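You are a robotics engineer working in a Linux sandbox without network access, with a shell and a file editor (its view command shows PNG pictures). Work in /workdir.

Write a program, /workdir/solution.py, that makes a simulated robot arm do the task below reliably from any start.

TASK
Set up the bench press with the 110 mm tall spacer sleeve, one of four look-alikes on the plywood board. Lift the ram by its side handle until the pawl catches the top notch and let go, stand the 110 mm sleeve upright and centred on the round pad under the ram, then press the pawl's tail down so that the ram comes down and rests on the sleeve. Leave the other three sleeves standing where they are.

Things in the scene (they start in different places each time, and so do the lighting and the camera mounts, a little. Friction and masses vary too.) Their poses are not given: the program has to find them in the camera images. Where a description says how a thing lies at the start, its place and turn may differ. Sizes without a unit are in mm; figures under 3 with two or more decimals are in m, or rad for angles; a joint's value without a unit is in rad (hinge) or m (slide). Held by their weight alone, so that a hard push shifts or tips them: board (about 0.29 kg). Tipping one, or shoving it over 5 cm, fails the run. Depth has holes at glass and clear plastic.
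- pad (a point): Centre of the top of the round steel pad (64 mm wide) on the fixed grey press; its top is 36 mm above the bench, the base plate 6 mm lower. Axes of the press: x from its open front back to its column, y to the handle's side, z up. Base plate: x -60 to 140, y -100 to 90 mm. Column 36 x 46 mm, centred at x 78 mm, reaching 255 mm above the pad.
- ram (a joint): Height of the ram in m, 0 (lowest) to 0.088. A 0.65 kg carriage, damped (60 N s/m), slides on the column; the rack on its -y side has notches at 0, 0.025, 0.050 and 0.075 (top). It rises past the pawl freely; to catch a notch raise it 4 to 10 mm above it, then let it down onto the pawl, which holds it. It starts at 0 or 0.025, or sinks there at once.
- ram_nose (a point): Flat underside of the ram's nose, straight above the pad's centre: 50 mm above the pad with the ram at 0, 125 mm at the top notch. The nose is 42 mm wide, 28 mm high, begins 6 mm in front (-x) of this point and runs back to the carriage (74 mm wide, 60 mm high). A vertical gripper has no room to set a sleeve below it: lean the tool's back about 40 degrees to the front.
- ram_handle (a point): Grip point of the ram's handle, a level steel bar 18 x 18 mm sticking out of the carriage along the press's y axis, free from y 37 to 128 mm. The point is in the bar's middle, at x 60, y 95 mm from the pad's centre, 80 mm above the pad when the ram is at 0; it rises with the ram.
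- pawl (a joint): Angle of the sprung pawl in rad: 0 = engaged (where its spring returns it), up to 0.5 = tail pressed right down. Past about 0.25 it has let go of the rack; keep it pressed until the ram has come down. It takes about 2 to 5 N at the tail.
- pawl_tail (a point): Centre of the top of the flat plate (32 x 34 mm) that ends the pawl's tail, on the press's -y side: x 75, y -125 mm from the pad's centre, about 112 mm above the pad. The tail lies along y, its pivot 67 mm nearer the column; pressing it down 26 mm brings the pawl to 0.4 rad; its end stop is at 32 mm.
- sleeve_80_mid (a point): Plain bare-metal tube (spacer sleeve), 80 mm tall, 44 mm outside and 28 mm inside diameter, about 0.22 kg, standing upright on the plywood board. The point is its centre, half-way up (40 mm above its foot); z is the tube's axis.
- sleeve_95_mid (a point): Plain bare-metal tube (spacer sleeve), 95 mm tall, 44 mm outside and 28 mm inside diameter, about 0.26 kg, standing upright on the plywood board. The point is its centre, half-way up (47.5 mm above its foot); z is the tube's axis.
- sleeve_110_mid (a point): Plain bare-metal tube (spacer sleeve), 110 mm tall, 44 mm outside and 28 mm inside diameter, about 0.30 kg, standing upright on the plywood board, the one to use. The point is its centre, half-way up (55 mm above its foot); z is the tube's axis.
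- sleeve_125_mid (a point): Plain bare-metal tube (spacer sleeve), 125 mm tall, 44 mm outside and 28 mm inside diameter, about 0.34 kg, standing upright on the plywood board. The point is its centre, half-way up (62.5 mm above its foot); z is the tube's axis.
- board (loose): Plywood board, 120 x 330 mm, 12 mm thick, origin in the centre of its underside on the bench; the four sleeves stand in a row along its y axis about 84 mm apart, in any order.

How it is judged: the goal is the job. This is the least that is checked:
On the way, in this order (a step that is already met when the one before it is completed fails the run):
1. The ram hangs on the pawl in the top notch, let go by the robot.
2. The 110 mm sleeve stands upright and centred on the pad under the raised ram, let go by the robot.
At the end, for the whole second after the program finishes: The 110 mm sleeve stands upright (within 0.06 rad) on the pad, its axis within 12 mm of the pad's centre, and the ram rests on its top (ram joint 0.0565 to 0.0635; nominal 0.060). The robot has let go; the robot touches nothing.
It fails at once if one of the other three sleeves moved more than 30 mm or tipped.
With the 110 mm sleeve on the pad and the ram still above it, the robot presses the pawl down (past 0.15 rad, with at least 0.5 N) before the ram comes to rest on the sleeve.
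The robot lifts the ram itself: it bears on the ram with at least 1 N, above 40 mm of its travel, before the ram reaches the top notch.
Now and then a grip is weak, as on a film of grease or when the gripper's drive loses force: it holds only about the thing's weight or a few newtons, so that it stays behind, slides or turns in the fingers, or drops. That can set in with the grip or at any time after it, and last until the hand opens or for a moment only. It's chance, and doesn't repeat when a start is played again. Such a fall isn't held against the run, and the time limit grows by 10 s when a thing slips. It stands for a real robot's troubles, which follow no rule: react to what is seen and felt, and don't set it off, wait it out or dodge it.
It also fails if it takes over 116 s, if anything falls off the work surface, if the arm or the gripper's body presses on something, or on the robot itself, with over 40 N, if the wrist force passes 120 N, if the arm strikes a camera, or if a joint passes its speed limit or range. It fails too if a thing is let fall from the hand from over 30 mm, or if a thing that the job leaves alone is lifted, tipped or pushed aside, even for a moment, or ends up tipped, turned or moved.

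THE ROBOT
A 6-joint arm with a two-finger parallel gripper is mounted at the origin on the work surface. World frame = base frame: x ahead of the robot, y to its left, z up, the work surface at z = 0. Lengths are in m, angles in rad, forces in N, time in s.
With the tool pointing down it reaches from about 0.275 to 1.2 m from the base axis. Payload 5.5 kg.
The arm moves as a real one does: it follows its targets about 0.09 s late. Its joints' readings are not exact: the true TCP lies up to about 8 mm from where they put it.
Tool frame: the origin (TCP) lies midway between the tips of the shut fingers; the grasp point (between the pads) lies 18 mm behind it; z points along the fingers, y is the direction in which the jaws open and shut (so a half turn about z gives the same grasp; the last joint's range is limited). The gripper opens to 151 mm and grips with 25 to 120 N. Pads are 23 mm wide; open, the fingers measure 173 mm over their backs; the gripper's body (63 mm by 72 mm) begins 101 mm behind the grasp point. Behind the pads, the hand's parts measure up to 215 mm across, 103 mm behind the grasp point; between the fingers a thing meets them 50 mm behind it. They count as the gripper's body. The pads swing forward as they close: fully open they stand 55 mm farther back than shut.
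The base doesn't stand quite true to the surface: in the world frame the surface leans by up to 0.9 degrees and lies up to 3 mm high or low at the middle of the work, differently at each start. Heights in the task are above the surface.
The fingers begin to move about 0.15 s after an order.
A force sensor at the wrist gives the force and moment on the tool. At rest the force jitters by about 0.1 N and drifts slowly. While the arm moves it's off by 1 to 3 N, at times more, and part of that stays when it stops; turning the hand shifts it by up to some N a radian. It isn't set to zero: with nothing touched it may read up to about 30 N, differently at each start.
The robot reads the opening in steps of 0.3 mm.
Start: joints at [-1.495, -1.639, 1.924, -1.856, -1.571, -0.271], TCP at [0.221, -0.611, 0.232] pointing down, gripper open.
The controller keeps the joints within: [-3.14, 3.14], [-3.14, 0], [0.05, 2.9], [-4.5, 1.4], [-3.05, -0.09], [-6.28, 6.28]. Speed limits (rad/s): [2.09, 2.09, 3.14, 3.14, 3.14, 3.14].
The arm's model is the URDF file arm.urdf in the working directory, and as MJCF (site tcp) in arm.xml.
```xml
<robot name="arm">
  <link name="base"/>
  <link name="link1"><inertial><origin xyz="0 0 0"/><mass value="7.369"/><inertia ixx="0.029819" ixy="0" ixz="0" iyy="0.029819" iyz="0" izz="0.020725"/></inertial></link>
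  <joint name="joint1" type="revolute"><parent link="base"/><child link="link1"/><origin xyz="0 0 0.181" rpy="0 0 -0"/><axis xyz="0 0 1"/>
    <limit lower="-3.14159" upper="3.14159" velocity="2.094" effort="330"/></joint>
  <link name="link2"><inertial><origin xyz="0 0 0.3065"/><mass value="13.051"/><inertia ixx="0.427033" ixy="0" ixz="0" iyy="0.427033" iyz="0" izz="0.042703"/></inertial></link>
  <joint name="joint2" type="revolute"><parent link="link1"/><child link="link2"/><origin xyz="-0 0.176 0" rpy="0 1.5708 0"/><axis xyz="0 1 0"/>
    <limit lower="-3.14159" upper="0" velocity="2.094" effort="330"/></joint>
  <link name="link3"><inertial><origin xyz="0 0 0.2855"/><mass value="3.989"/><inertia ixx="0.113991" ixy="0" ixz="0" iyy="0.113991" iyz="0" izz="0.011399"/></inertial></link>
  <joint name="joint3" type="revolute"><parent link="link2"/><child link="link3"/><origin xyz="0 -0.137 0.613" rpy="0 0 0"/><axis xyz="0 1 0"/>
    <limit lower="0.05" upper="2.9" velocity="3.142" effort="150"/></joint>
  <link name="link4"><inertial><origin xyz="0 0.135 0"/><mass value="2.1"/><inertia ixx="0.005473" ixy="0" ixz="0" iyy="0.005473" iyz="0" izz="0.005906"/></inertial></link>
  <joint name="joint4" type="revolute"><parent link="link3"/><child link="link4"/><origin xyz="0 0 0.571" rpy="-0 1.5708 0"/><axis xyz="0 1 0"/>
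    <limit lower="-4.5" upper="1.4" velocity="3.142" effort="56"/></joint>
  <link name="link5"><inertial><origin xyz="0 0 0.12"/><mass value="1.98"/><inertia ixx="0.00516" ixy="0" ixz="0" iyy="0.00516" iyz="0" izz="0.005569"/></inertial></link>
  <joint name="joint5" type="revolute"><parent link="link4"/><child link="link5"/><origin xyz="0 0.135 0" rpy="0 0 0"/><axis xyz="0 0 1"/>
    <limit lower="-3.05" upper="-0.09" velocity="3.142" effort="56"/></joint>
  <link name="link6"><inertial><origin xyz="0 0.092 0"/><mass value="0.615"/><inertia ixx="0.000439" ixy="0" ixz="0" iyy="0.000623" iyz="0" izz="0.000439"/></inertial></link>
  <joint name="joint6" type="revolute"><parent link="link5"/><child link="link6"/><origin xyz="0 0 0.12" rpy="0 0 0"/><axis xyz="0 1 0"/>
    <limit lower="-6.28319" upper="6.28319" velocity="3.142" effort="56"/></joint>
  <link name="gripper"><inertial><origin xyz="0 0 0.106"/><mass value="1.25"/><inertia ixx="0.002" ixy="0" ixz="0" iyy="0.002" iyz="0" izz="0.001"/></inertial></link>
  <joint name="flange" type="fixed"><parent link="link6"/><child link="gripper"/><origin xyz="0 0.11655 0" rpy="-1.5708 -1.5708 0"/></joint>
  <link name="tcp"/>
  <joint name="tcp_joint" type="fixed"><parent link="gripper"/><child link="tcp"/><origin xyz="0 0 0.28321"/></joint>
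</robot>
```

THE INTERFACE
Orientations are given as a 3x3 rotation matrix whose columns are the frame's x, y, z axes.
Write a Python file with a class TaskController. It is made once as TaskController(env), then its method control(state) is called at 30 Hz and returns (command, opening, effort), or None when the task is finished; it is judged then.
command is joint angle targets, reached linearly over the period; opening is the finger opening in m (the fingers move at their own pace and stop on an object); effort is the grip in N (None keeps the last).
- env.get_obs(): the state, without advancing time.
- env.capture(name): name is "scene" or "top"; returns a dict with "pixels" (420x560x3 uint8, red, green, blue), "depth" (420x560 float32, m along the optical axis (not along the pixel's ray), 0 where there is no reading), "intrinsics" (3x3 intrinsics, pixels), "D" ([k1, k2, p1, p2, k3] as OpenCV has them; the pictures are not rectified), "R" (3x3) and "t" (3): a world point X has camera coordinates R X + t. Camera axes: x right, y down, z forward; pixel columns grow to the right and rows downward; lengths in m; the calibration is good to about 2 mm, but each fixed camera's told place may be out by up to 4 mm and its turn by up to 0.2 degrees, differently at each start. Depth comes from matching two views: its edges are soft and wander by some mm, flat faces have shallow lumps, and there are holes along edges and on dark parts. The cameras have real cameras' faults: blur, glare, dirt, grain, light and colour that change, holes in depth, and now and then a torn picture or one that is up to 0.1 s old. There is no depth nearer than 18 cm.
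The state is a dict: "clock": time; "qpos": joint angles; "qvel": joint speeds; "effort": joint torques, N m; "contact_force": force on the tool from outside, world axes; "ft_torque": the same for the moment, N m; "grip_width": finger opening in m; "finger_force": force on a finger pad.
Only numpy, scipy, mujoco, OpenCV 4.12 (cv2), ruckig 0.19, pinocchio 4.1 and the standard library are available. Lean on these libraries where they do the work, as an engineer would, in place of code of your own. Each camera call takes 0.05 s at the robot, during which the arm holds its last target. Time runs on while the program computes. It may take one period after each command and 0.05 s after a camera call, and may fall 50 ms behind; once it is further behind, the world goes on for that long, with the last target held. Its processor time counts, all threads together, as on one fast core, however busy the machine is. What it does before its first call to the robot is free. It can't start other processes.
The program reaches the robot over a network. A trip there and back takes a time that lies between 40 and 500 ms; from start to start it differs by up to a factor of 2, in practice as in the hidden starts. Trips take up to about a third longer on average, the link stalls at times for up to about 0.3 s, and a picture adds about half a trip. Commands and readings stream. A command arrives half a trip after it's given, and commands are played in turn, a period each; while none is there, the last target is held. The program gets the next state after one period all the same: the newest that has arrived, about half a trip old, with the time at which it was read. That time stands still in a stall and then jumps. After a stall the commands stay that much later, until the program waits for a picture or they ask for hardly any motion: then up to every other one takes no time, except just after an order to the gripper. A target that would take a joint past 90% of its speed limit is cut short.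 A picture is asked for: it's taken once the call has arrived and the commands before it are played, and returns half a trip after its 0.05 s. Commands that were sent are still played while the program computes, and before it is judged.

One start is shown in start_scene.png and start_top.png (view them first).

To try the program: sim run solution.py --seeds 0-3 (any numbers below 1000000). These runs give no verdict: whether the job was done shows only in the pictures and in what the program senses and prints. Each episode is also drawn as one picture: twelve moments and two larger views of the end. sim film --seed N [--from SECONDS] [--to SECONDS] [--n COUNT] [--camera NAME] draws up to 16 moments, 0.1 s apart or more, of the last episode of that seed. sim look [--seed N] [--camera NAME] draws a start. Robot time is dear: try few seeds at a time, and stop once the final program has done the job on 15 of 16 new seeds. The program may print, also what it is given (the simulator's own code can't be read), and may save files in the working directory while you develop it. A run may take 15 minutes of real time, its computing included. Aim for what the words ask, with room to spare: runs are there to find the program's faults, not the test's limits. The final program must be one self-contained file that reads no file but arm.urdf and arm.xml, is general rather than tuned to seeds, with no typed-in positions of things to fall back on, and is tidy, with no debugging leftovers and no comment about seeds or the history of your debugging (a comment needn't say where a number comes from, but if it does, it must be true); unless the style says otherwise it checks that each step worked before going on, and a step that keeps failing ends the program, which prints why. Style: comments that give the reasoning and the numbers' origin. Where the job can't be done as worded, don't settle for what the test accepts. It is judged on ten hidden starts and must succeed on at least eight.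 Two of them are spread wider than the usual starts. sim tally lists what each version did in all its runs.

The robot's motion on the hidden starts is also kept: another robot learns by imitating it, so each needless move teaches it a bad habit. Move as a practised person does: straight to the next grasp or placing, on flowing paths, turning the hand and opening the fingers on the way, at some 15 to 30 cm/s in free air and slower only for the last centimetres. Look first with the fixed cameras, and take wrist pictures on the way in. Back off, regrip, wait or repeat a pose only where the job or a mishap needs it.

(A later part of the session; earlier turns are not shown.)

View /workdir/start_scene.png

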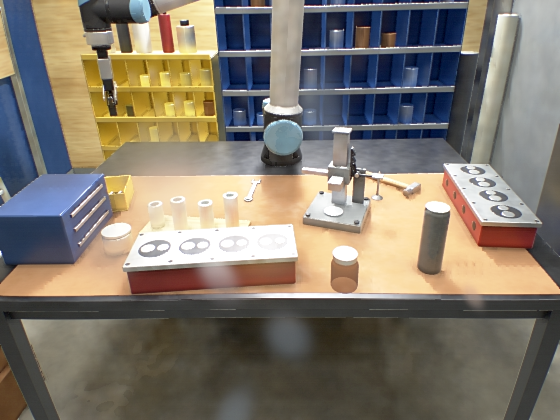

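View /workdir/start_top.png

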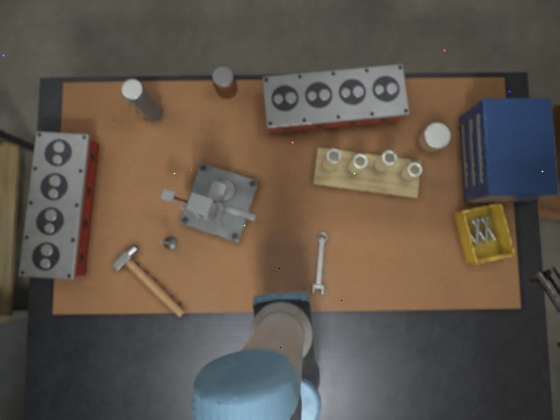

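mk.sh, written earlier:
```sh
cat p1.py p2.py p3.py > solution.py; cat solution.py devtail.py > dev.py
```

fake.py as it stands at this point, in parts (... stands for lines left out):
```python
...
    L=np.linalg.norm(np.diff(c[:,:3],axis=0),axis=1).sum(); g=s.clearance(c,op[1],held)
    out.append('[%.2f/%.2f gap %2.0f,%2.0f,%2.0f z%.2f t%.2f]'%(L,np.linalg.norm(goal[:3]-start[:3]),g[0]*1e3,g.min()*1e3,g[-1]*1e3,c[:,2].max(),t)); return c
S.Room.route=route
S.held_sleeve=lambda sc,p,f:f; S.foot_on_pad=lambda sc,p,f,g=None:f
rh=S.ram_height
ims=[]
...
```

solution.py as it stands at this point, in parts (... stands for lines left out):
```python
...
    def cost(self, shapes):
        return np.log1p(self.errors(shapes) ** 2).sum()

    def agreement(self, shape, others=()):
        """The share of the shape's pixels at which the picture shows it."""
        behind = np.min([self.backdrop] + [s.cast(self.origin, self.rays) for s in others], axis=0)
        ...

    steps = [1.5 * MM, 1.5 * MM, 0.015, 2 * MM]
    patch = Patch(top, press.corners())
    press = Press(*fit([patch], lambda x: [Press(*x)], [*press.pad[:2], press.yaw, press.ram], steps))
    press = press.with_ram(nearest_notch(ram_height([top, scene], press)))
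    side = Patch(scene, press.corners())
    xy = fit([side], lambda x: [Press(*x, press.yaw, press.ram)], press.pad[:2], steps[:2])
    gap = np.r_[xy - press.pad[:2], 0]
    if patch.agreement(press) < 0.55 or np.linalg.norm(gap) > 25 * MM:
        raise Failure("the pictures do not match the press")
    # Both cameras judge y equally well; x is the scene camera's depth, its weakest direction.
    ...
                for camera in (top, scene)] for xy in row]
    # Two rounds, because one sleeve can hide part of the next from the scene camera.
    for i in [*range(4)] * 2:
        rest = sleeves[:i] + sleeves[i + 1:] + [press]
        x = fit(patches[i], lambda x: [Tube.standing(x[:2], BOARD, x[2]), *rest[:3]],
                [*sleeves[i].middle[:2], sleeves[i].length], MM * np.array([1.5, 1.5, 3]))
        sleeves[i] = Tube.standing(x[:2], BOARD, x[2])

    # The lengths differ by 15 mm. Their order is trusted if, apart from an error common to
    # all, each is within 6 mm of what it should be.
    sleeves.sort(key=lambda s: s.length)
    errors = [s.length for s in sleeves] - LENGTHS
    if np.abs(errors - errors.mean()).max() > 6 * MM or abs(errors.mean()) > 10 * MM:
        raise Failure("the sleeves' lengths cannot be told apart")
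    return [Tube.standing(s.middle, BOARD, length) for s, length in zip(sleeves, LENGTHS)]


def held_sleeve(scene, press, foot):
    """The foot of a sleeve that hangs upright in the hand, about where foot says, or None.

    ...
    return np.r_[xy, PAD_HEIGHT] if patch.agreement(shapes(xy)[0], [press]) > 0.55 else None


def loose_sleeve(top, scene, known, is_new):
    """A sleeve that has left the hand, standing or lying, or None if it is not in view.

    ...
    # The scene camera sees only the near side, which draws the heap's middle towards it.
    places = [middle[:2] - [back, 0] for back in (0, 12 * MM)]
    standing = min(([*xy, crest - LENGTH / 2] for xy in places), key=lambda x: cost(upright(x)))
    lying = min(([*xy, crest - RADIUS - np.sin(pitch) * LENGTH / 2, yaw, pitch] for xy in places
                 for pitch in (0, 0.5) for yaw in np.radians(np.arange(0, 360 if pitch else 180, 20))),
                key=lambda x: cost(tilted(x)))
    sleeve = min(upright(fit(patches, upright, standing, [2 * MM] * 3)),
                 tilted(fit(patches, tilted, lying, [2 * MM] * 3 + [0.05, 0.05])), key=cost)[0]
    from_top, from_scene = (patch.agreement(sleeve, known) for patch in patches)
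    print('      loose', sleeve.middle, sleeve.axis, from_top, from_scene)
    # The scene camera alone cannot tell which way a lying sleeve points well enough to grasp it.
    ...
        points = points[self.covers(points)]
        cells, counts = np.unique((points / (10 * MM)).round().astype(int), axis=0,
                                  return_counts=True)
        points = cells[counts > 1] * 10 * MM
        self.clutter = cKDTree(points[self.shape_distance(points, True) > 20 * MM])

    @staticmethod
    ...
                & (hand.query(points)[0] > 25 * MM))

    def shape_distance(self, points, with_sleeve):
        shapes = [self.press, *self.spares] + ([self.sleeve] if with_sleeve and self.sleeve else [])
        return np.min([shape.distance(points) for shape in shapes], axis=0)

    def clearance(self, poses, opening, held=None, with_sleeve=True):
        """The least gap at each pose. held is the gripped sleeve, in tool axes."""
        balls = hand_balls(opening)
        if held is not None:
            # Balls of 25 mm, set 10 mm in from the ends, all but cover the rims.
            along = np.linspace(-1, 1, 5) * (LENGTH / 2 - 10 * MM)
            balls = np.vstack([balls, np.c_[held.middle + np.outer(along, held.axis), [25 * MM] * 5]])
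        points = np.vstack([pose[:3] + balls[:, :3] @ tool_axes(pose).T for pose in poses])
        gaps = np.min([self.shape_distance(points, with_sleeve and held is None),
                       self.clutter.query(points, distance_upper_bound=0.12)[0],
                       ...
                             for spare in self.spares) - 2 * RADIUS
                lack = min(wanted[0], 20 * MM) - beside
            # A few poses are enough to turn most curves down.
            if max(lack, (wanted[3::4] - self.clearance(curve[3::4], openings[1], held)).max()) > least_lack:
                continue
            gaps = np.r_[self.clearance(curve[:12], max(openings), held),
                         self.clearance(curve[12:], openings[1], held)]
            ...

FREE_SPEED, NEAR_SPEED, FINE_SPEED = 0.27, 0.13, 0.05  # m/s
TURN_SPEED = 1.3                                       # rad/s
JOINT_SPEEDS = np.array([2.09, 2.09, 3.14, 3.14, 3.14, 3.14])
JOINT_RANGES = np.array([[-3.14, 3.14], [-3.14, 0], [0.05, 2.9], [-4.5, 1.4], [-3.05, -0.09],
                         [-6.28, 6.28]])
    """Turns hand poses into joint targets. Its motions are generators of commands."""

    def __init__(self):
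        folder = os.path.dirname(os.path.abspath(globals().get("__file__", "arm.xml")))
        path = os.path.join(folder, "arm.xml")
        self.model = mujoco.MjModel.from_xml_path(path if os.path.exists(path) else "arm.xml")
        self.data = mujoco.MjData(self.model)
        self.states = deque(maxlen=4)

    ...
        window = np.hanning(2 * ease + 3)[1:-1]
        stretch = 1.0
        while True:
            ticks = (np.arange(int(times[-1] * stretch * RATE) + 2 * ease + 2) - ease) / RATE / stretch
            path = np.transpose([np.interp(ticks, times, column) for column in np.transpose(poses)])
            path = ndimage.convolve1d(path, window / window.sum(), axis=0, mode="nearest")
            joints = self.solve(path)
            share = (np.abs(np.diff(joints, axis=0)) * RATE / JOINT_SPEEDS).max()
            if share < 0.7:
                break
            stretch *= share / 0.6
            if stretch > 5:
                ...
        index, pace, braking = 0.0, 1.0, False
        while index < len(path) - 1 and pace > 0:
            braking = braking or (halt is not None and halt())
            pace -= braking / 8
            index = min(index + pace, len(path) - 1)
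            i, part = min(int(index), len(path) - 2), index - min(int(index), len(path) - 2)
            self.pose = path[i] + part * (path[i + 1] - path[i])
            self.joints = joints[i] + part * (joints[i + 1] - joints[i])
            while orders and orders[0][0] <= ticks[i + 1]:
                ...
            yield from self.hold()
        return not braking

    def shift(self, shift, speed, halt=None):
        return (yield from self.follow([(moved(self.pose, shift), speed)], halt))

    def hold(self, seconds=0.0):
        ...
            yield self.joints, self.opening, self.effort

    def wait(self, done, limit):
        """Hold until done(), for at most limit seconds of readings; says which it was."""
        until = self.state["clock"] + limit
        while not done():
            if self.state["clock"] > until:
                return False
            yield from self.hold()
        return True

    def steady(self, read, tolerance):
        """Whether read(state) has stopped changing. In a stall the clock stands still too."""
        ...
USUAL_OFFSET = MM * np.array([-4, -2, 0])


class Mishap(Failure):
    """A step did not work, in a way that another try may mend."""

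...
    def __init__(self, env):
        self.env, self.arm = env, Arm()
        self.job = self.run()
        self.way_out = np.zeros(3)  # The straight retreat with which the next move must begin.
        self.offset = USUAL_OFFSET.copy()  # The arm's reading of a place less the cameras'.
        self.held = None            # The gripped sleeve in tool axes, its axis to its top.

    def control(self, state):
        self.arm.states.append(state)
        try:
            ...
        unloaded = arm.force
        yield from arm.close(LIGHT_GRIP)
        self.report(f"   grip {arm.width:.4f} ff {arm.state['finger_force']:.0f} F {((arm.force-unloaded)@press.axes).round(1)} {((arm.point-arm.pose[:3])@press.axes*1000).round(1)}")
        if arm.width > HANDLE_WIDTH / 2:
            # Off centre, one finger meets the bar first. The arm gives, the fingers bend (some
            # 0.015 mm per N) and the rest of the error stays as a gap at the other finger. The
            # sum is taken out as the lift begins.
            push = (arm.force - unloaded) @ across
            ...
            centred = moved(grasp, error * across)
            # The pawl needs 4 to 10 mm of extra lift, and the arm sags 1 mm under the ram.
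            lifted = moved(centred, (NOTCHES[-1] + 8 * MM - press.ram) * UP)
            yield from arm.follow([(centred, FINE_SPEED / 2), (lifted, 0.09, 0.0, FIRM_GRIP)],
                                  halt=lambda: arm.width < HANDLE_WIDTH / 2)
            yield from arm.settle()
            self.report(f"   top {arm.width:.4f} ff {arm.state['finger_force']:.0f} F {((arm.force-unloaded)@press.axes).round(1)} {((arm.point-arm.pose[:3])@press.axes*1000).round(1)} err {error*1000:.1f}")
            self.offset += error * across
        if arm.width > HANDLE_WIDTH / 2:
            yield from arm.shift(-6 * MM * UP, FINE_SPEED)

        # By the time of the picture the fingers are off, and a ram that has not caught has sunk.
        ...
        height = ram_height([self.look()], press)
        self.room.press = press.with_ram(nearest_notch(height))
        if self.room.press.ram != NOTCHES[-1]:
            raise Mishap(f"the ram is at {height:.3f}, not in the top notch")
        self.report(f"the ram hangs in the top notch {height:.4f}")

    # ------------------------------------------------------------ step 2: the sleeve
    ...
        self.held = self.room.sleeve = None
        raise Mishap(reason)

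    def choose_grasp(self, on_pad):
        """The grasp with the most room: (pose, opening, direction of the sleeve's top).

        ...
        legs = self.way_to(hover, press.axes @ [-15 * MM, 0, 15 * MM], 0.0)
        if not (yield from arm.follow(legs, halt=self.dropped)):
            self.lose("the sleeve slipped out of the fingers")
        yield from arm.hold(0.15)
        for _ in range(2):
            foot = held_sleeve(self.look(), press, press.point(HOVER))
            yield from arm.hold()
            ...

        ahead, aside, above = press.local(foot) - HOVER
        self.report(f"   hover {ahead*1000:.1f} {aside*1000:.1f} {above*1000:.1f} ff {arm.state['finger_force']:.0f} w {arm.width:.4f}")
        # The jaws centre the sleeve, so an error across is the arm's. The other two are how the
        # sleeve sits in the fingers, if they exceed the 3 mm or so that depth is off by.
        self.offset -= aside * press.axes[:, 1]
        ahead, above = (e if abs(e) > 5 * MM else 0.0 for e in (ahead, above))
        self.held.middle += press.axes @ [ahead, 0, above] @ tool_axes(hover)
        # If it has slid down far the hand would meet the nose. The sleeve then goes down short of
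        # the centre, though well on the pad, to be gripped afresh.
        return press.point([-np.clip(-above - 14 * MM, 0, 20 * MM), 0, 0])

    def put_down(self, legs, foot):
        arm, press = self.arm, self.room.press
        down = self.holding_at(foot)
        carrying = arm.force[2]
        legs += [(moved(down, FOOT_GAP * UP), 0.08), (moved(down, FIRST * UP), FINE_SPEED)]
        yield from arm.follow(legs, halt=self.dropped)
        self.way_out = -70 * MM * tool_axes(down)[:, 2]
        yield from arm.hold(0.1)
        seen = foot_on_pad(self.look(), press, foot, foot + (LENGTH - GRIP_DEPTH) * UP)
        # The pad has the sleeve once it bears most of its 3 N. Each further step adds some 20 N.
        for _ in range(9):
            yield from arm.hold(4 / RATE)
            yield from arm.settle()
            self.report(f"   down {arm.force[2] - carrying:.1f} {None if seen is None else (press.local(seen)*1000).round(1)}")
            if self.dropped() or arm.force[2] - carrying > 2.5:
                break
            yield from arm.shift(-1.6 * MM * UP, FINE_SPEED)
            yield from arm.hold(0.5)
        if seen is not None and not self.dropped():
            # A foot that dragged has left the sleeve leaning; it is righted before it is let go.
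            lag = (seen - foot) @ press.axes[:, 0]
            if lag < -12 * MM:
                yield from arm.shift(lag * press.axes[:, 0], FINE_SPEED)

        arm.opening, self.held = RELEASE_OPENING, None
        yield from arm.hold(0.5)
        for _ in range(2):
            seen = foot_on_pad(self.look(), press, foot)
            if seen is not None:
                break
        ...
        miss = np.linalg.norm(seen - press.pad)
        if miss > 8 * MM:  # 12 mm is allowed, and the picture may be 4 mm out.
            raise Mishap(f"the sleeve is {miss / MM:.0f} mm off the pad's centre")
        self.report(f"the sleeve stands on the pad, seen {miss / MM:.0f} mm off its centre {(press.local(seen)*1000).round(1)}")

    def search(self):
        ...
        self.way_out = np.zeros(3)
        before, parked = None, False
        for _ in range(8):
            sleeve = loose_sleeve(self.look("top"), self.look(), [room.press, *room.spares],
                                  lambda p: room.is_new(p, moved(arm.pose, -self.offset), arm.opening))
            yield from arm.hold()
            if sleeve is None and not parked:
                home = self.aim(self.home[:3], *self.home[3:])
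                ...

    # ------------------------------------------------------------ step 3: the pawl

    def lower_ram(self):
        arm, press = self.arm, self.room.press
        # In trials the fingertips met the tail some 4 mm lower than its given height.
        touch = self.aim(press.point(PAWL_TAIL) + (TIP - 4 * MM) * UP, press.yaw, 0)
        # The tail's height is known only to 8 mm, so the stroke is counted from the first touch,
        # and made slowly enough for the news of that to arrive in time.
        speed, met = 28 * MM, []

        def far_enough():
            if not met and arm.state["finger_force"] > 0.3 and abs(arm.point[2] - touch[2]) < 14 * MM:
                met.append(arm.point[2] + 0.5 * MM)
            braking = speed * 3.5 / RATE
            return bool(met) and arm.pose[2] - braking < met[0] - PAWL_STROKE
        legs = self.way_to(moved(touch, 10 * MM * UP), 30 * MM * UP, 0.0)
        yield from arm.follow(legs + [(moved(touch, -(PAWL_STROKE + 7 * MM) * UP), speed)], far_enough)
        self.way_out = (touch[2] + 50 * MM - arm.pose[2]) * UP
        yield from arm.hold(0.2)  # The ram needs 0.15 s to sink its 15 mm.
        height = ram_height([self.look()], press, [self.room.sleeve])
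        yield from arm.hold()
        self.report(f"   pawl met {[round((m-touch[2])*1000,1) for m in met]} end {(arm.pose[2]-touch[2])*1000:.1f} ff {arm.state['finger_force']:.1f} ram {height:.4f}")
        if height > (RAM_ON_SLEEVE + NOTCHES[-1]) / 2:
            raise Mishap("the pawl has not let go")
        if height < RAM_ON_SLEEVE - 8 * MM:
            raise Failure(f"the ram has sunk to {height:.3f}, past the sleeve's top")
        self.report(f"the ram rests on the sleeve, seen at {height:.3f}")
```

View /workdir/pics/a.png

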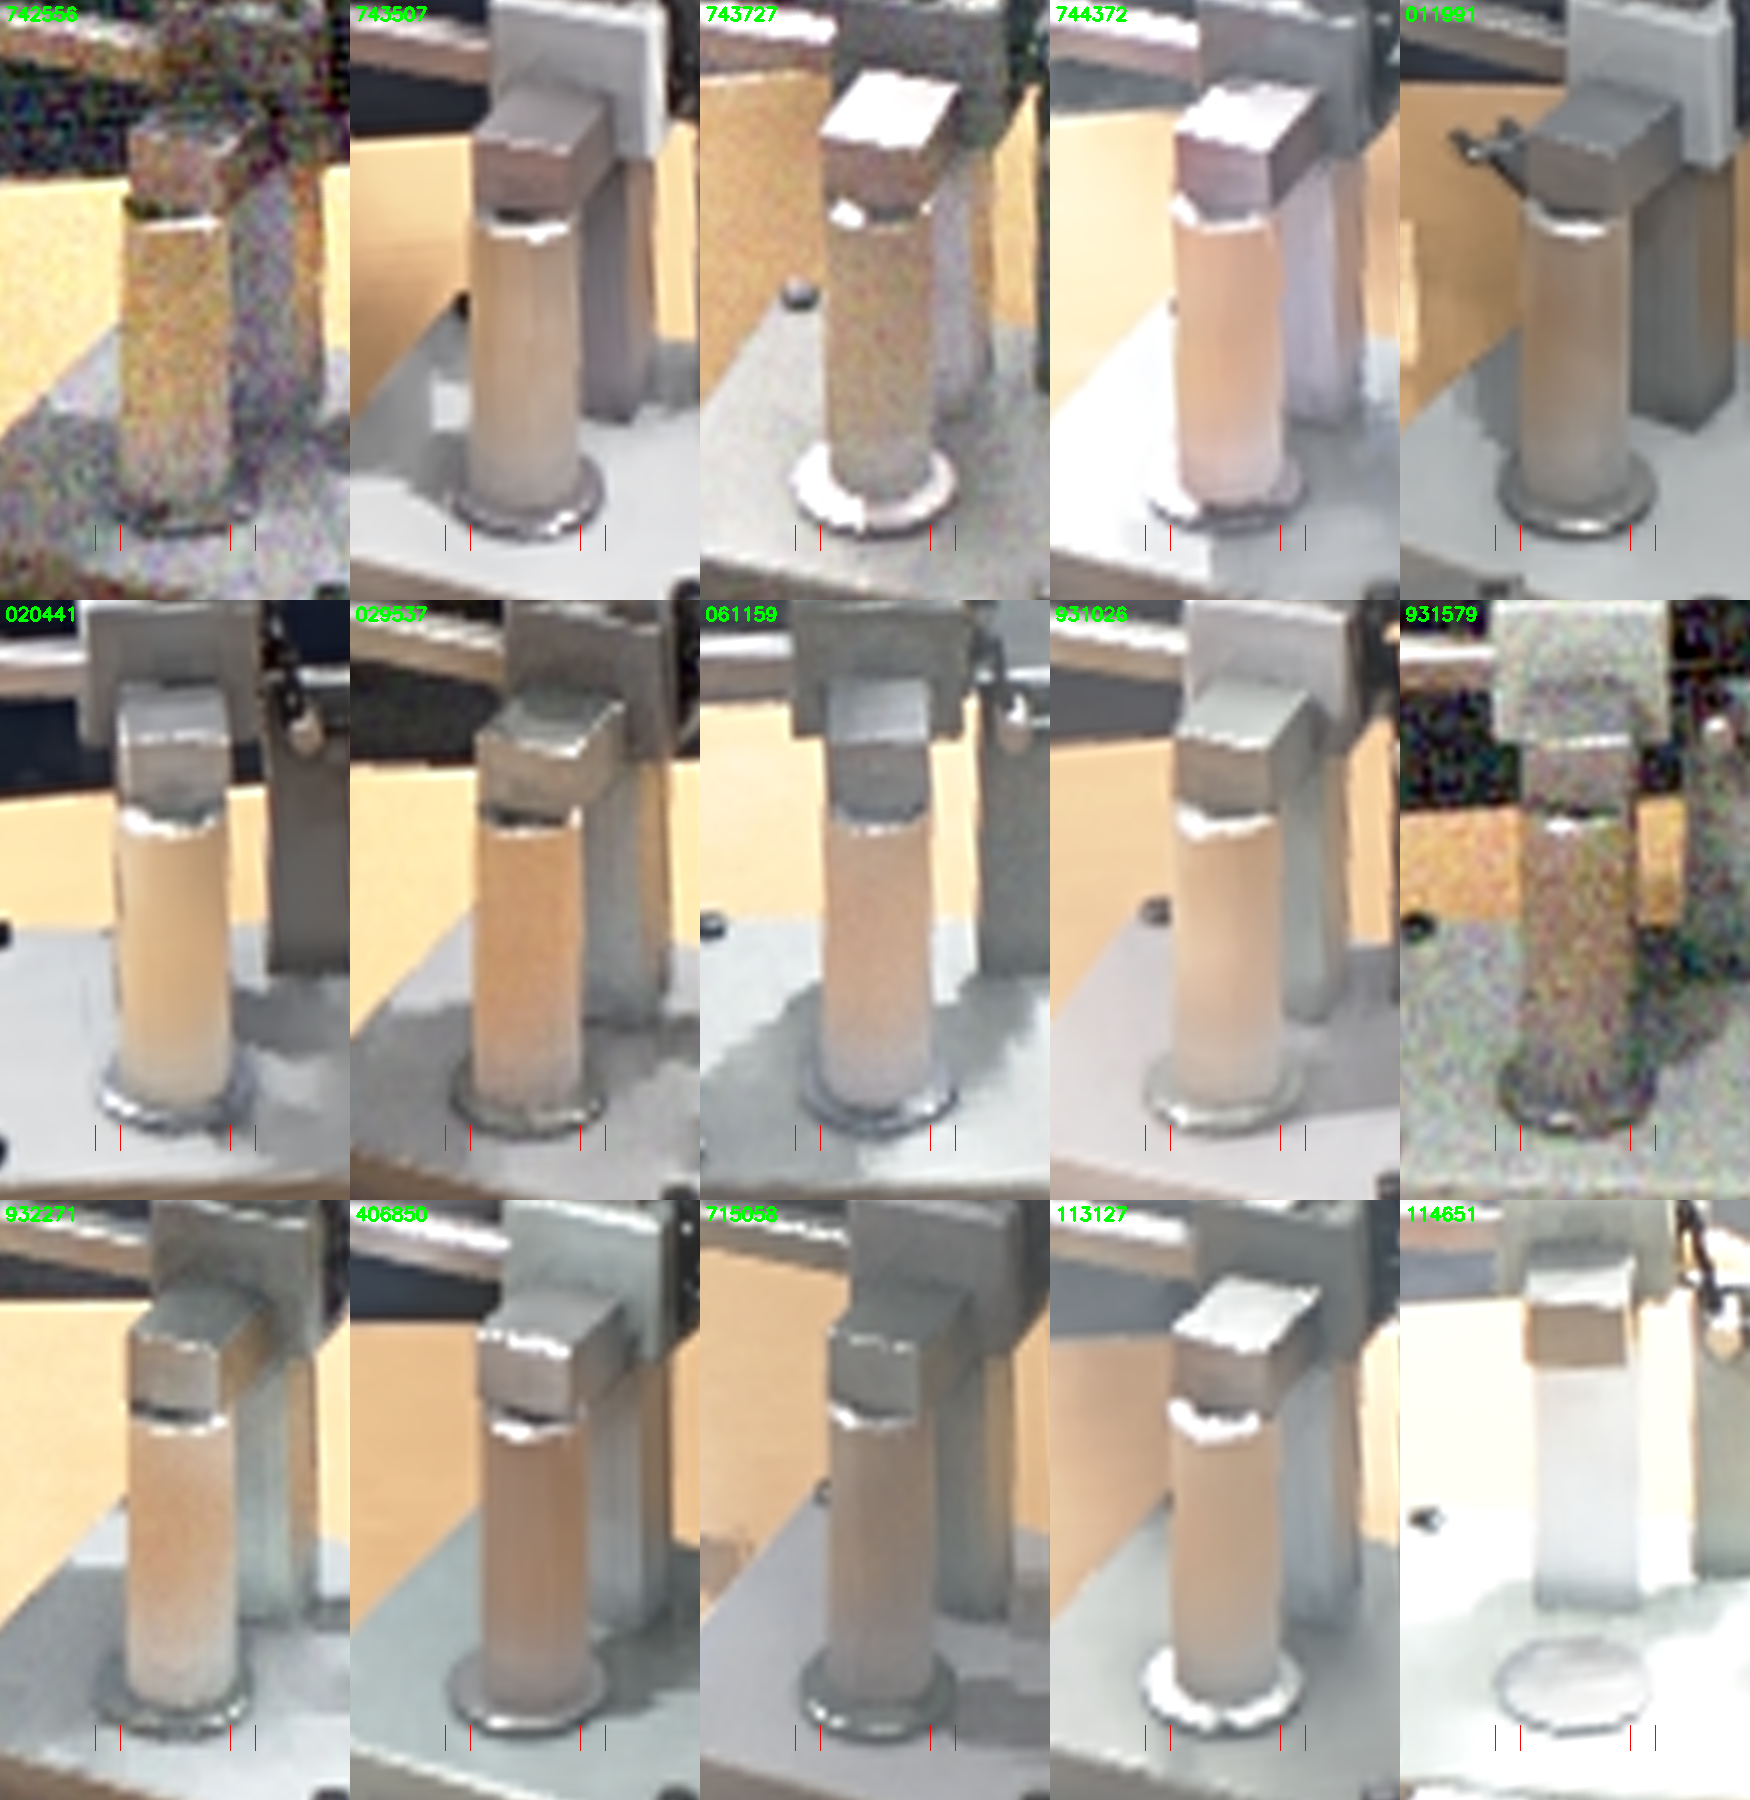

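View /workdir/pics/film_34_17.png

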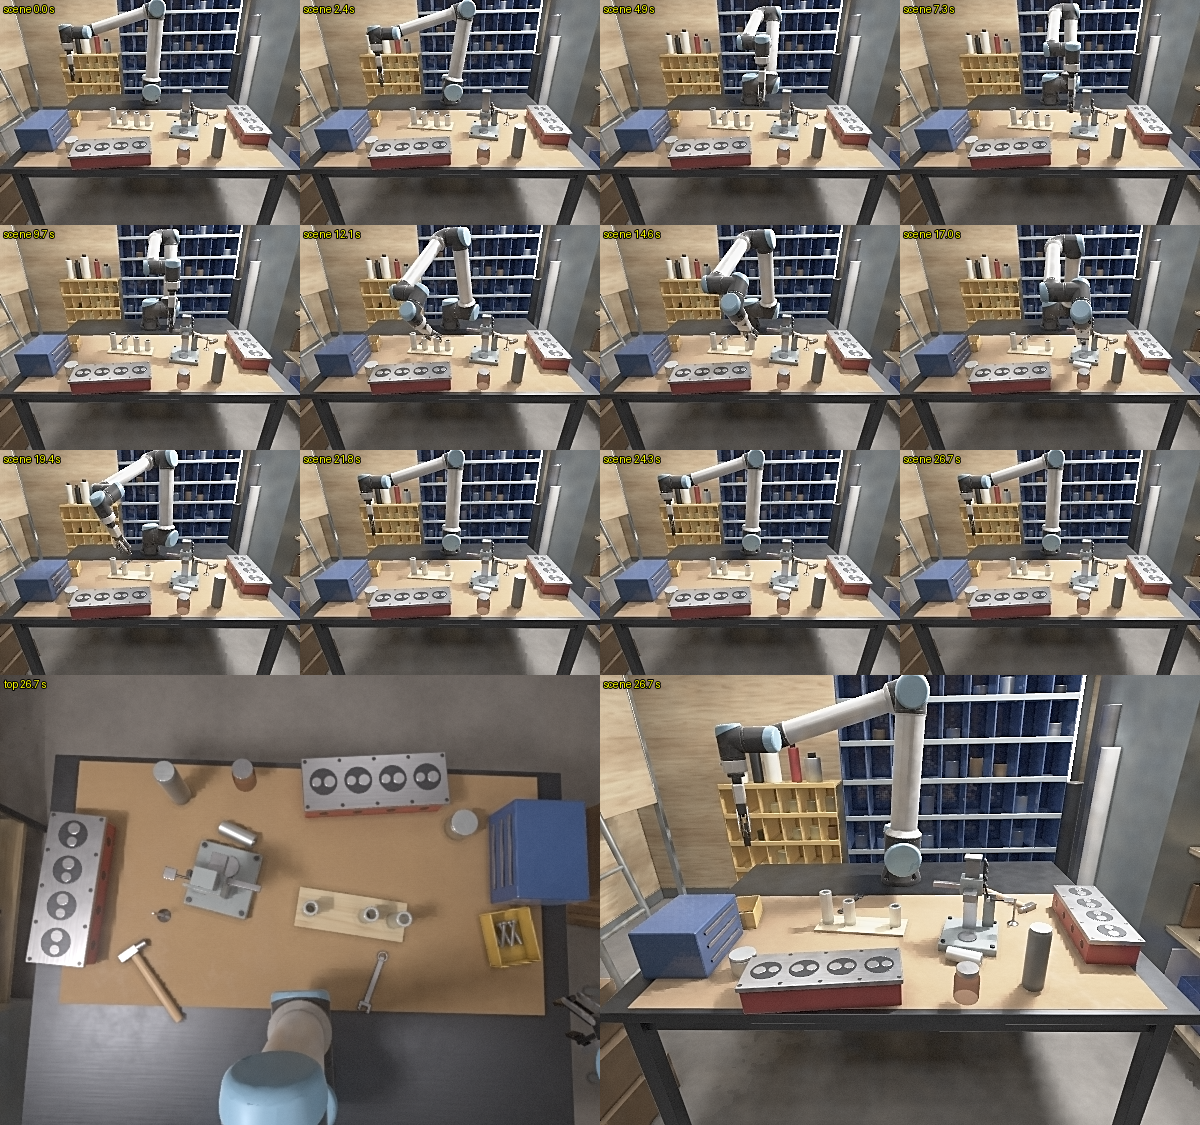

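```bash
cd /workdir; python3 - <<'E'
import re
def sub(s,a,b):
    assert s.count(a)==1,(s.count(a),a); return s.replace(a,b)
def between(s,a,b,new):
    i=s.index(a); j=s.index(b,i); return s[:i]+new+s[j:]
s=open('p1.py').read()
s=s.replace("import os\n","")
s=re.sub(r"\n *print\('   .*","",s)
s=between(s,"    def agreement(","def fit(",'''    def verdict(self, shape, others=()):
        """The shares of the shape's pixels that show it and that deny it. The rest are hidden."""
        behind = np.min([self.backdrop] + [s.cast(self.origin, self.rays) for s in others], axis=0)
        own = shape.cast(self.origin, self.rays) < behind
        errors = np.abs(self.errors([shape, *others])[own[self.valid.ravel()]])
        return np.array([(errors < 2.5).sum(), (errors >= 2.5).sum()]) / max(own.sum(), 30)

    def shows(self, shape, others=()):
        """In plain view 0.8 to 0.95 of a shape's pixels show it; holes take most of the rest."""
        return self.verdict(shape, others)[0] > 0.55

    def denies(self, shape, others=()):
        return self.verdict(shape, others)[1] > 0.3


''')
s=sub(s,"patch.agreement(press) < 0.55","not patch.shows(press)")
s=sub(s,'''        rest = sleeves[:i] + sleeves[i + 1:] + [press]
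        x = fit(patches[i], lambda x: [Tube.standing(x[:2], BOARD, x[2]), *rest[:3]],''','''        rest = sleeves[:i] + sleeves[i + 1:]
        x = fit(patches[i], lambda x: [Tube.standing(x[:2], BOARD, x[2]), *rest],''')
s=between(s,"    # The lengths differ by 15","        raise Failure(\"the sleeves' len",'''    # The lengths differ by 15 mm and are measured to about 2 mm, apart from an error common to
    # all. Their order is trusted if no two come closer than 6 mm and none is far out.
    sleeves.sort(key=lambda s: s.length)
    lengths = np.array([s.length for s in sleeves])
    if np.diff(lengths).min() < 6 * MM or np.abs(lengths - LENGTHS).max() > 15 * MM:
''')
s=between(s,"def held_sleeve(","def loose_sleeve(",'''def locate(patch, shapes_of, expected, guesses, steps):
    """Where the sleeve is that should be at expected, or None if it is gone.

    If the view of it is blocked, there is nothing better than the expected place.
    """
    start = min(guesses, key=lambda x: patch.cost(shapes_of(x)))
    found = fit([patch], shapes_of, start, steps)
    sleeve, *others = shapes_of(found)
    if patch.shows(sleeve, others):
        return found
    if patch.denies(shapes_of(expected)[0], others):
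        return None
    print("The sleeve is hidden from the camera; going by touch.")
    return expected


def foot_in_air(scene, press, foot):
    """The foot of the held sleeve, which may have slid down. The hand hides its top."""
    patch = Patch(scene, Tube.standing(foot, foot[2] - 35 * MM, 80 * MM).corners())
    guesses = [foot + MM * np.array([x, y, -sunk]) for x in (-12, 0, 12) for y in (-7, 0, 7)
               for sunk in (0, 12, 24, 36)]
    return locate(patch, lambda x: [Tube.standing(x, x[2]), press], foot, guesses,
                  MM * np.array([2, 1.5, 2]))


def foot_on_pad(scene, press, foot, grip=None):
    """The foot of the sleeve on the pad. If still held at the point grip, it leans from there."""
    def shapes(xy):
        base = np.r_[xy, PAD_HEIGHT]
        axis = UP if grip is None else (grip - base) / np.linalg.norm(grip - base)
        return [Tube(base + LENGTH / 2 * axis, axis=axis), press]
    patch = Patch(scene, Tube(foot + 22 * MM * UP, 44 * MM, radius=PAD_RADIUS).corners())
    guesses = [foot[:2] + press.axes[:2, :2] @ [x, y] * MM
               for x in (-36, -24, -12, 0, 12) for y in (-8, 0, 8)]
    xy = locate(patch, shapes, foot[:2], guesses, MM * np.array([2, 1.5]))
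    return None if xy is None else np.r_[xy, PAD_HEIGHT]


''')
s=s[:s.index("    from_top, from_scene =")]+'''    from_top, from_scene = (patch.shows(sleeve, known) for patch in patches)
    # Blur lowers the top of a sleeve by some 3 mm, and none lies lower than on the bench.
    if sleeve.tilt < 0.2:
        return Tube(sleeve.middle + 3 * MM * UP) if from_top or from_scene else None
    sleeve.middle[2] = max(sleeve.middle[2], RADIUS)
    # The scene camera alone cannot tell well enough which way a lying sleeve points.
    return sleeve if from_top else None
'''
s=sub(s,'''    press = Press(*fit([patch], lambda x: [Press(*x)], [*press.pad[:2], press.yaw, press.ram], steps))
''','''    guess = [*press.pad[:2], press.yaw, press.ram]
    press = Press(*fit([patch], lambda x: [Press(*x)], guess, steps))
''')
s=sub(s,'''    lying = min(([*xy, crest - RADIUS - np.sin(pitch) * LENGTH / 2, yaw, pitch] for xy in places
                 for pitch in (0, 0.5) for yaw in np.radians(np.arange(0, 360 if pitch else 180, 20))),
                key=lambda x: cost(tilted(x)))''','''    lying = min(([*xy, crest - RADIUS - np.sin(pitch) * LENGTH / 2, yaw, pitch]
                 for xy in places for pitch in (-0.5, 0, 0.5)
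                 for yaw in np.radians(np.arange(0, 180, 20))), key=lambda x: cost(tilted(x)))''')
open('p1.py','w').write(s)

s=open('p2.py').read()
s=between(s,"        folder = os","        self.data = mujoco",'        self.model = mujoco.MjModel.from_xml_path("arm.xml")\n')
s=sub(s,'''            balls = np.vstack([balls, np.c_[held.middle + np.outer(along, held.axis), [25 * MM] * 5]])
''','''            centres = held.middle + np.outer(along, held.axis)
            balls = np.vstack([balls, np.c_[centres, [25 * MM] * 5]])
''')
s=sub(s,'''            if max(lack, (wanted[3::4] - self.clearance(curve[3::4], openings[1], held)).max()) > least_lack:
''','''            few = self.clearance(curve[3::4], openings[1], held)
            if max(lack, (wanted[3::4] - few).max()) > least_lack:
''')
s=sub(s,'''        shapes = [self.press, *self.spares] + ([self.sleeve] if with_sleeve and self.sleeve else [])
''','''        shapes = [self.press, *self.spares]
        if with_sleeve and self.sleeve is not None:
            shapes.append(self.sleeve)
''')
s=sub(s,'''            ticks = (np.arange(int(times[-1] * stretch * RATE) + 2 * ease + 2) - ease) / RATE / stretch
''','''            count = int(times[-1] * stretch * RATE) + 2 * ease + 2
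            ticks = (np.arange(count) - ease) / RATE / stretch
''')
s=sub(s,"            if share < 0.7:\n","            if share < 0.7:  # Well inside the 90% at which targets are cut short.\n")
s=sub(s,"            pace -= braking / 8\n","            pace -= braking / BRAKING_TICKS\n")
s=sub(s,"JOINT_SPEEDS = np","BRAKING_TICKS = 8\nJOINT_SPEEDS = np")
s=sub(s,'''            i, part = min(int(index), len(path) - 2), index - min(int(index), len(path) - 2)
''','''            i = min(int(index), len(path) - 2)
            part = index - i
''')
s=sub(s,'''    def shift(self, shift, speed, halt=None):
        return (yield from self.follow([(moved(self.pose, shift), speed)], halt))''','''    def shift(self, shift, speed):
        yield from self.follow([(moved(self.pose, shift), speed)])''')
s=sub(s,'''seconds of readings; says which it was."""
        until = self.state["clock"] + limit
        while not done():
            if self.state["clock"] > until:
                return False
            yield from self.hold()
        return True
''','''seconds."""
        until = self.state["clock"] + limit
        while not done() and self.state["clock"] < until:
            yield from self.hold()
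''')
s=sub(s,'''        points = cells[counts > 1] * 10 * MM
''','''        points = cells[counts > 1] * 10 * MM  # A 10 mm cell with a single point is noise.
''')
open('p2.py','w').write(s)

s=open('p3.py').read()
s=re.sub(r'\n *self.report\(f"   .*',"",s)
s=between(s,"TRIES = 4","class Mishap",'''TRIES = 4
# The lightest grip caps the force of a misfit: the sleeve slides in it at about 60 N, half the
# wrist's limit. A grip can be tightened later but does not slacken, so it starts light.
LIGHT_GRIP, FIRM_GRIP = 25.0, 50.0
HANDLE_OPENING = 50 * MM   # Leaves 16 mm on each side of the bar.
RELEASE_OPENING = 68 * MM  # Leaves 12 mm on each side of the sleeve.
# With this lean and depth of grip (below the sleeve's top) the pads pass some 10 mm below the
# ram's nose, and the sleeve's rim stays some 10 mm short of the hand's inside.
LEAN, GRIP_DEPTH = np.radians(45), 29 * MM
FLAT_LEAN = np.radians(65)  # For a fallen sleeve that has to be taken more from above.
# Here the sleeve's foot is shown to the camera: the sleeve is 27 mm short of the nose, and the
# foot high enough above the base plate to stand out in depth.
HOVER = MM * np.array([-55, 0, 30])
FOOT_GAP = 7 * MM  # Half of the 15 mm between sleeve and nose.
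# The fingertips' inner edge meets the tail some 56 mm from its pivot. There the pawl lets go at
# 14 mm and meets its stop at 30 mm.
PAWL_STROKE = 23 * MM
# The arm's reading of a place less the cameras', as measured on average. Each run refines it.
USUAL_OFFSET = MM * np.array([-3.5, -2, 0])


''')
s=sub(s,'''        self.way_out = np.zeros(3)  # The straight retreat with which the next move must begin.
        self.offset = USUAL_OFFSET.copy()  # The arm's reading of a place less the cameras'.
        self.held = None            # The gripped sleeve in tool axes, its axis to its top.
''','''        self.offset = USUAL_OFFSET.copy()
        self.way_out = np.zeros(3)  # The straight retreat with which the next move must begin.
        self.held = None            # The gripped sleeve in tool axes, its axis to its top.
''')
s=sub(s,'top notch {height:.4f}")','top notch")').replace('self.report(f"the ram hangs','self.report("the ram hangs')
s=sub(s,'''        if arm.width > HANDLE_WIDTH / 2:
            yield from arm.shift(-6''','''        if arm.width > HANDLE_WIDTH / 2:
            # Down to just above the pawl, so that the grip does not force the ram onto it.
            yield from arm.shift(-6''')
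s=sub(s,"            yield from arm.follow([(centred, FINE","            # The load is some 12 N on the way up: the ram's weight and its damper.\n            yield from arm.follow([(centred, FINE")
s=between(s,"    def choose_grasp(","    def pick(",'''    def grasps(self, on_pad):
        """Ways to take the sleeve: (pose, direction of its top, how awkward it is in rad).

        In each the fingers lie aslant to the sleeve's axis, as the press requires. A lying sleeve
        taken so, by either end, comes upright when the hand leans the other way.
        """
        sleeve, yaw = self.room.sleeve, self.room.press.yaw
        above_middle = LENGTH / 2 - GRIP_DEPTH
        if sleeve.tilt == 0:
            for turn in [0.0] if on_pad else np.radians(np.arange(-96, 97, 8)):
                yield np.r_[sleeve.middle + above_middle * UP, yaw + turn, LEAN], UP, abs(turn)
            return
        for top, lean in itertools.product((sleeve.axis, -sleeve.axis), (LEAN, FLAT_LEAN)):
            # 4 mm above the axis, so that the fingertips clear the bench by about 7 mm.
            point = sleeve.middle + above_middle * top + 4 * MM * UP
            pose = np.r_[point, np.arctan2(-top[1], -top[0]), np.pi / 2 - lean - np.arcsin(top[2])]
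            yield pose, top, np.arccos(-top[0]) / 3 + 3 * (lean - LEAN)

    def choose_grasp(self, on_pad):
        """The grasp with the most room: (pose, opening, direction of the sleeve's top)."""
        room, options = self.room, []
        for pose, top, awkward in self.grasps(on_pad):
            back = -65 * MM * tool_axes(pose)[:, 2]
            approach = [moved(pose, k * back) for k in np.linspace(0, 1, 5)]
            lift = [moved(pose, z * UP) for z in ([FOOT_GAP] if on_pad else (0.02, 0.04, 0.06))]
            lift_gap = room.clearance(lift, 2 * RADIUS, with_sleeve=False).min()
            for opening in MM * np.array([56, 62, 68, 74]):
                gap = min(room.clearance(approach, opening, with_sleeve=False).min(), lift_gap,
                          opening / 2 - RADIUS)
                # A radian of awkwardness is worth 3 mm of room; wider jaws break a tie.
                options.append((gap - 3 * MM * awkward + 0.01 * opening, gap, pose, opening, top))
        for _, gap, pose, opening, top in sorted(options, key=lambda option: -option[0]):
            pose = self.aim(pose[:3], *pose[3:])
            if gap > 0 and self.arm.reaches(pose):
                return pose, opening, top
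        raise Failure("there is no room for the fingers around the sleeve")

''')
s=s.replace("held_sleeve(","foot_in_air(")
s=between(s,"        # The jaws centre the sleeve","        self.held.middle +=",'''        # The jaws centre the sleeve, so an error across is the arm's; as the picture is off by
        # 1 or 2 mm too, most of it is taken out. The other two are how the sleeve sits in the
        # fingers, but only if they are more than the depth's lumps.
        self.offset -= 0.8 * aside * press.axes[:, 1]
        ahead, above = (error if abs(error) > 5 * MM else 0.0 for error in (ahead, above))
''')
s=sub(s,"        yield from arm.hold(0.15)\n","        yield from arm.hold(0.15)  # The arm lags 0.09 s, and a picture may be a little old.\n")
s=between(s,"    def put_down(","        arm.opening, self.held = RELEASE",'''    def put_down(self, legs, foot):
        """Go on from legs to stand the sleeve at foot, let go, and check how it stands."""
        arm, press = self.arm, self.room.press
        down = self.holding_at(foot)
        carrying = arm.force[2]
        legs += [(moved(down, FOOT_GAP * UP), 0.08), (moved(down, 0.5 * MM * UP), FINE_SPEED)]
        yield from arm.follow(legs, halt=self.dropped)
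        self.way_out = -70 * MM * tool_axes(down)[:, 2]
        yield from arm.hold(0.1)
        seen = foot_on_pad(self.look(), press, foot, foot + (LENGTH - GRIP_DEPTH) * UP)
        # The pad has the sleeve once it bears most of its 3 N. The arm is stiff (some 20 N per
        # mm) and its readings late, so the last of the way is felt for in small steps.
        for _ in range(10):
            yield from arm.hold(4 / RATE)
            yield from arm.settle()
            if self.dropped() or arm.force[2] - carrying > 2.5:
                break
            yield from arm.shift(-1.8 * MM * UP, FINE_SPEED)
            yield from arm.hold(0.5)
        else:
            raise Failure("the sleeve does not meet the pad")
        if seen is not None and not self.dropped():
            # A foot that dragged has left the sleeve leaning; it is righted before it is let go.
            lag = (seen - foot) @ press.axes[:, 0]
            if lag < -12 * MM:
                yield from arm.shift(lag * press.axes[:, 0], FINE_SPEED)

''')
s=sub(s,''' {(press.local(seen)*1000).round(1)}")''','")')
s=sub(s,'''            sleeve = loose_sleeve(self.look("top"), self.look(), [room.press, *room.spares],
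                                  lambda p: room.is_new(p, moved(arm.pose, -self.offset), arm.opening))
''','''            hand = moved(arm.pose, -self.offset)
            sleeve = loose_sleeve(self.look("top"), self.look(), [room.press, *room.spares],
                                  lambda points: room.is_new(points, hand, arm.opening))
''')
s=s[:s.index("    def lower_ram(")]+'''    def lower_ram(self):
        arm, press = self.arm, self.room.press
        # As measured, the fingertips meet the tail about 4 mm lower than its given height.
        touch = self.aim(press.point(PAWL_TAIL) + (TIP - 4 * MM) * UP, press.yaw, 0)
        # The arm's height may be 8 mm out, so the stroke is counted from the first touch, and
        # made slowly enough for the news of that to arrive in time.
        speed, met = 28 * MM, None
        braking = speed * (BRAKING_TICKS - 1) / 2 / RATE

        def far_enough():
            nonlocal met
            if met is None and arm.state["finger_force"] > 0.3:
                if np.linalg.norm(arm.point - touch[:3]) < 14 * MM:
                    met = arm.point[2] + speed / RATE / 2
            return met is not None and arm.pose[2] - braking < met - PAWL_STROKE
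        legs = self.way_to(moved(touch, 10 * MM * UP), 30 * MM * UP, 0.0)
        legs.append((moved(touch, -(PAWL_STROKE + 6 * MM) * UP), speed))
        yield from arm.follow(legs, halt=far_enough)

        for _ in range(TRIES):
            yield from arm.hold(0.2)  # The ram needs 0.15 s to sink its 15 mm.
            height = ram_height([self.look()], press, [self.room.sleeve])
            if height < (RAM_ON_SLEEVE + NOTCHES[-1]) / 2:
                break
            yield from arm.hold(4 / RATE)
            if arm.state["finger_force"] < 8:  # More would be the end stop, not the spring.
                yield from arm.shift(-2.5 * MM * UP, FINE_SPEED)
        else:
            raise Failure("the pawl does not let the ram down")
        if height < RAM_ON_SLEEVE - 15 * MM:
            raise Failure(f"the ram has sunk to {height:.3f}, past the sleeve's top")
        self.way_out = (touch[2] + 50 * MM - arm.pose[2]) * UP
        self.report(f"the ram rests on the sleeve, seen at {height:.3f}")
'''
open('p3.py','w').write(s)
E
sh mk.sh; awk 'length>100{print FILENAME":"FNR}' solution.py; python3 -m pyflakes solution.py 2>&1 | head; sed -i 's/S.held_sleeve/S.foot_in_air/' fake.py; OMP_NUM_THREADS=1 python3 fake.py 22 | cut -c1-170
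mkexp(){ (cat dev.py; echo "MODE='$1'; TICK=${2:-0}"; cat inj.py) > exp.py; }
mkexp drop 45; sim run exp.py --seeds 17-17; mkexp drop 30; sim run exp.py --seeds 19-20; mkexp late;  sim run exp.py --seeds 21-22
```

```text
17.8 [0.78/0.77 gap 237,29,29 z0.25 t0.01] [0.32/0.29 gap 39,31,35 z0.25 t0.01] [0.36/0.32 gap 31,27,37 z0.18 t0.04] [0.23/0.18 gap 17,17,36 z0.22 t0.03]
18.3 [0.85/0.84 gap 244,26,26 z0.26 t0.01] [0.33/0.30 gap 39,26,26 z0.25 t0.01] [0.35/0.33 gap 37,36,37 z0.18 t0.01] [0.23/0.18 gap 17,17,36 z0.22 t0.03]
19.4 [0.78/0.77 gap 229,29,29 z0.26 t0.01] [0.47/0.46 gap 39,34,35 z0.25 t0.01] [0.65/0.54 gap 30,25,37 z0.20 t0.21] [0.23/0.18 gap 17,17,36 z0.22 t0.03]
17.9 [0.71/0.71 gap 235,29,29 z0.25 t0.01] [0.39/0.36 gap 39,30,35 z0.25 t0.02] [0.40/0.37 gap 39,33,37 z0.18 t0.03] [0.23/0.18 gap 17,17,36 z0.22 t0.03]
18.5 [0.81/0.81 gap 230,29,29 z0.24 t0.01] [0.41/0.38 gap 39,31,35 z0.25 t0.01] [0.43/0.35 gap 23,23,37 z0.20 t0.20] [0.23/0.18 gap 17,17,36 z0.22 t0.03]
19.3 [0.78/0.78 gap 243,29,29 z0.26 t0.01] [0.54/0.51 gap 39,29,35 z0.25 t0.02] [0.55/0.51 gap 31,27,37 z0.18 t0.05] [0.23/0.18 gap 17,17,36 z0.22 t0.03]
19.4 [0.78/0.77 gap 229,29,29 z0.26 t0.01] [0.47/0.46 gap 39,34,35 z0.25 t0.01] [0.65/0.54 gap 30,25,37 z0.20 t0.21] [0.23/0.18 gap 17,17,36 z0.22 t0.03]
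19.1 [0.80/0.79 gap 233,26,26 z0.25 t0.01] [0.46/0.44 gap 39,30,35 z0.25 t0.01] [0.48/0.43 gap 43,30,37 z0.20 t0.07] [0.23/0.18 gap 17,17,36 z0.22 t0.03]
18.5 [0.81/0.81 gap 230,29,29 z0.24 t0.01] [0.41/0.38 gap 39,31,35 z0.25 t0.01] [0.43/0.35 gap 23,23,37 z0.20 t0.20] [0.23/0.18 gap 17,17,36 z0.22 t0.03]
17.9 [0.68/0.67 gap 244,29,29 z0.26 t0.01] [0.38/0.35 gap 39,34,35 z0.25 t0.01] [0.44/0.40 gap 39,32,37 z0.18 t0.03] [0.23/0.18 gap 17,17,36 z0.22 t0.03]
19.6 [0.82/0.82 gap 233,29,29 z0.25 t0.01] [0.51/0.49 gap 39,29,35 z0.25 t0.01] [0.61/0.47 gap 26,26,37 z0.23 t0.24] [0.23/0.18 gap 17,17,36 z0.22 t0.03]
18.8 [0.70/0.69 gap 228,29,29 z0.24 t0.01] [0.51/0.48 gap 39,29,35 z0.25 t0.01] [0.53/0.47 gap 40,29,37 z0.18 t0.16] [0.23/0.18 gap 17,17,36 z0.22 t0.03]
19.0 [0.77/0.76 gap 237,26,26 z0.25 t0.01] [0.41/0.38 gap 39,25,25 z0.25 t0.01] [0.54/0.47 gap 34,32,37 z0.18 t0.11] [0.23/0.18 gap 17,17,36 z0.22 t0.03]
18.7 [0.87/0.87 gap 236,29,29 z0.25 t0.01] [0.41/0.38 gap 39,30,33 z0.25 t0.02] [0.43/0.38 gap 30,30,37 z0.20 t0.06] [0.23/0.18 gap 17,17,36 z0.22 t0.03]
17.7 [0.80/0.79 gap 235,26,26 z0.25 t0.01] [0.28/0.24 gap 39,35,35 z0.26 t0.03] [0.28/0.25 gap 26,25,37 z0.18 t0.01] [0.23/0.18 gap 17,17,36 z0.22 t0.03]
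19.4 [0.73/0.72 gap 235,26,26 z0.25 t0.01] [0.50/0.48 gap 39,28,35 z0.25 t0.01] [0.59/0.53 gap 24,24,37 z0.18 t0.15] [0.23/0.18 gap 17,17,36 z0.22 t0.03]
17.3 [0.66/0.66 gap 245,26,26 z0.26 t0.01] [0.33/0.29 gap 39,35,35 z0.26 t0.02] [0.26/0.21 gap 34,26,37 z0.18 t0.07] [0.23/0.18 gap 17,17,36 z0.22 t0.04]
17.2 [0.72/0.72 gap 231,29,29 z0.25 t0.01] [0.26/0.22 gap 39,18,18 z0.25 t0.01] [0.30/0.27 gap 32,32,37 z0.18 t0.01] [0.23/0.18 gap 17,17,36 z0.22 t0.03]
18.4 [0.81/0.80 gap 241,26,26 z0.26 t0.01] [0.37/0.35 gap 39,26,35 z0.25 t0.01] [0.38/0.31 gap 27,27,37 z0.20 t0.14] [0.23/0.18 gap 17,17,36 z0.22 t0.03]
18.5 [0.84/0.83 gap 246,26,26 z0.26 t0.01] [0.31/0.28 gap 39,35,35 z0.25 t0.01] [0.40/0.36 gap 34,26,37 z0.18 t0.03] [0.23/0.18 gap 17,17,36 z0.22 t0.03]
seed 17: ran (32.63 s, 0.99 s of it while the program computed)
  peaks (forces smoothed over 0.04 s; joint_speed as a share of its limit): {'wrist_N': 19.64, 'joint_speed': 0.63}
  printed:
    data/r_17992227911098.pkl
      0.0 s  press at [0.602 0.243], turned 2.92, ram at 0.000; 110 mm sleeve at [ 0.492 -0.083]
      8.9 s  the ram hangs in the top notch
     15.5 s  trying again: the sleeve slipped out of the fingers
     17.2 s  found it standing at [0.664 0.118 0.056]
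     24.6 s  the sleeve stands on the pad, seen 1 mm off its centre
     28.6 s  the ram rests on the sleeve, seen at 0.060
     30.1 s  done
seed 17 drawn, picture: /workdir/pics/film_35_17.png
1 run
seed 19: ran (33.28 s, 4.16 s of it while the program computed)
  peaks (forces smoothed over 0.04 s; joint_speed as a share of its limit): {'wrist_N': 49.46, 'joint_speed': 0.54}
  printed:
    data/r_17992228400083.pkl
      0.0 s  press at [0.557 0.036], turned 2.81, ram at 0.025; 110 mm sleeve at [ 0.605 -0.295]
      8.1 s  the ram hangs in the top notch
     14.5 s  trying again: the sleeve slipped out of the fingers
     30.7 s  found it lying at [ 0.705 -0.18   0.022]
    Gave up at 30.7 s: there is no room for the fingers around the sleeve.
seed 20: ran (44.96 s, 2.01 s of it while the program computed)
  peaks (forces smoothed over 0.04 s; joint_speed as a share of its limit): {'wrist_N': 23.88, 'joint_speed': 0.58}
  printed:
    data/r_17992228400294.pkl
      0.0 s  press at [0.561 0.224], turned 2.91, ram at 0.025; 110 mm sleeve at [ 0.625 -0.081]
      9.0 s  the ram hangs in the top notch
     15.6 s  trying again: the sleeve slipped out of the fingers
     24.7 s  found it lying at [0.774 0.069 0.022]
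    The sleeve is hidden from the camera; going by touch.
    The sleeve is hidden from the camera; going by touch.
    The sleeve is hidden from the camera; going by touch.
     36.3 s  the sleeve stands on the pad, seen 0 mm off its centre
     40.4 s  the ram rests on the sleeve, seen at 0.060
     42.1 s  done
seed 19 drawn, picture: /workdir/pics/film_37_19.png
seed 20 drawn, picture: /workdir/pics/film_37_20.png
2 run
seed 21: ran (22.8 s, 0.66 s of it while the program computed)
  peaks (forces smoothed over 0.04 s; joint_speed as a share of its limit): {'wrist_N': 38.12, 'joint_speed': 0.56}
  printed:
    data/r_17992228881134.pkl
      0.0 s  press at [0.508 0.174], turned 2.59, ram at 0.025; 110 mm sleeve at [ 0.614 -0.225]
      8.7 s  the ram hangs in the top notch
     19.5 s  trying again: the sleeve is 76 mm off the pad's centre
    Gave up at 19.5 s: there is no room for the fingers around the sleeve.
seed 22: ran (24.22 s, 0.88 s of it while the program computed)
  peaks (forces smoothed over 0.04 s; joint_speed as a share of its limit): {'wrist_N': 19.74, 'joint_speed': 0.46}
  printed:
    data/r_17992228880022.pkl
      0.0 s  press at [0.604 0.259], turned 2.80, ram at 0.000; 110 mm sleeve at [ 0.456 -0.291]
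      9.2 s  the ram hangs in the top notch
     21.2 s  trying again: the sleeve is 80 mm off the pad's centre
    Gave up at 21.2 s: there is no room for the fingers around the sleeve.
seed 21 drawn, picture: /workdir/pics/film_39_21.png
seed 22 drawn, picture: /workdir/pics/film_39_22.png
2 run
```

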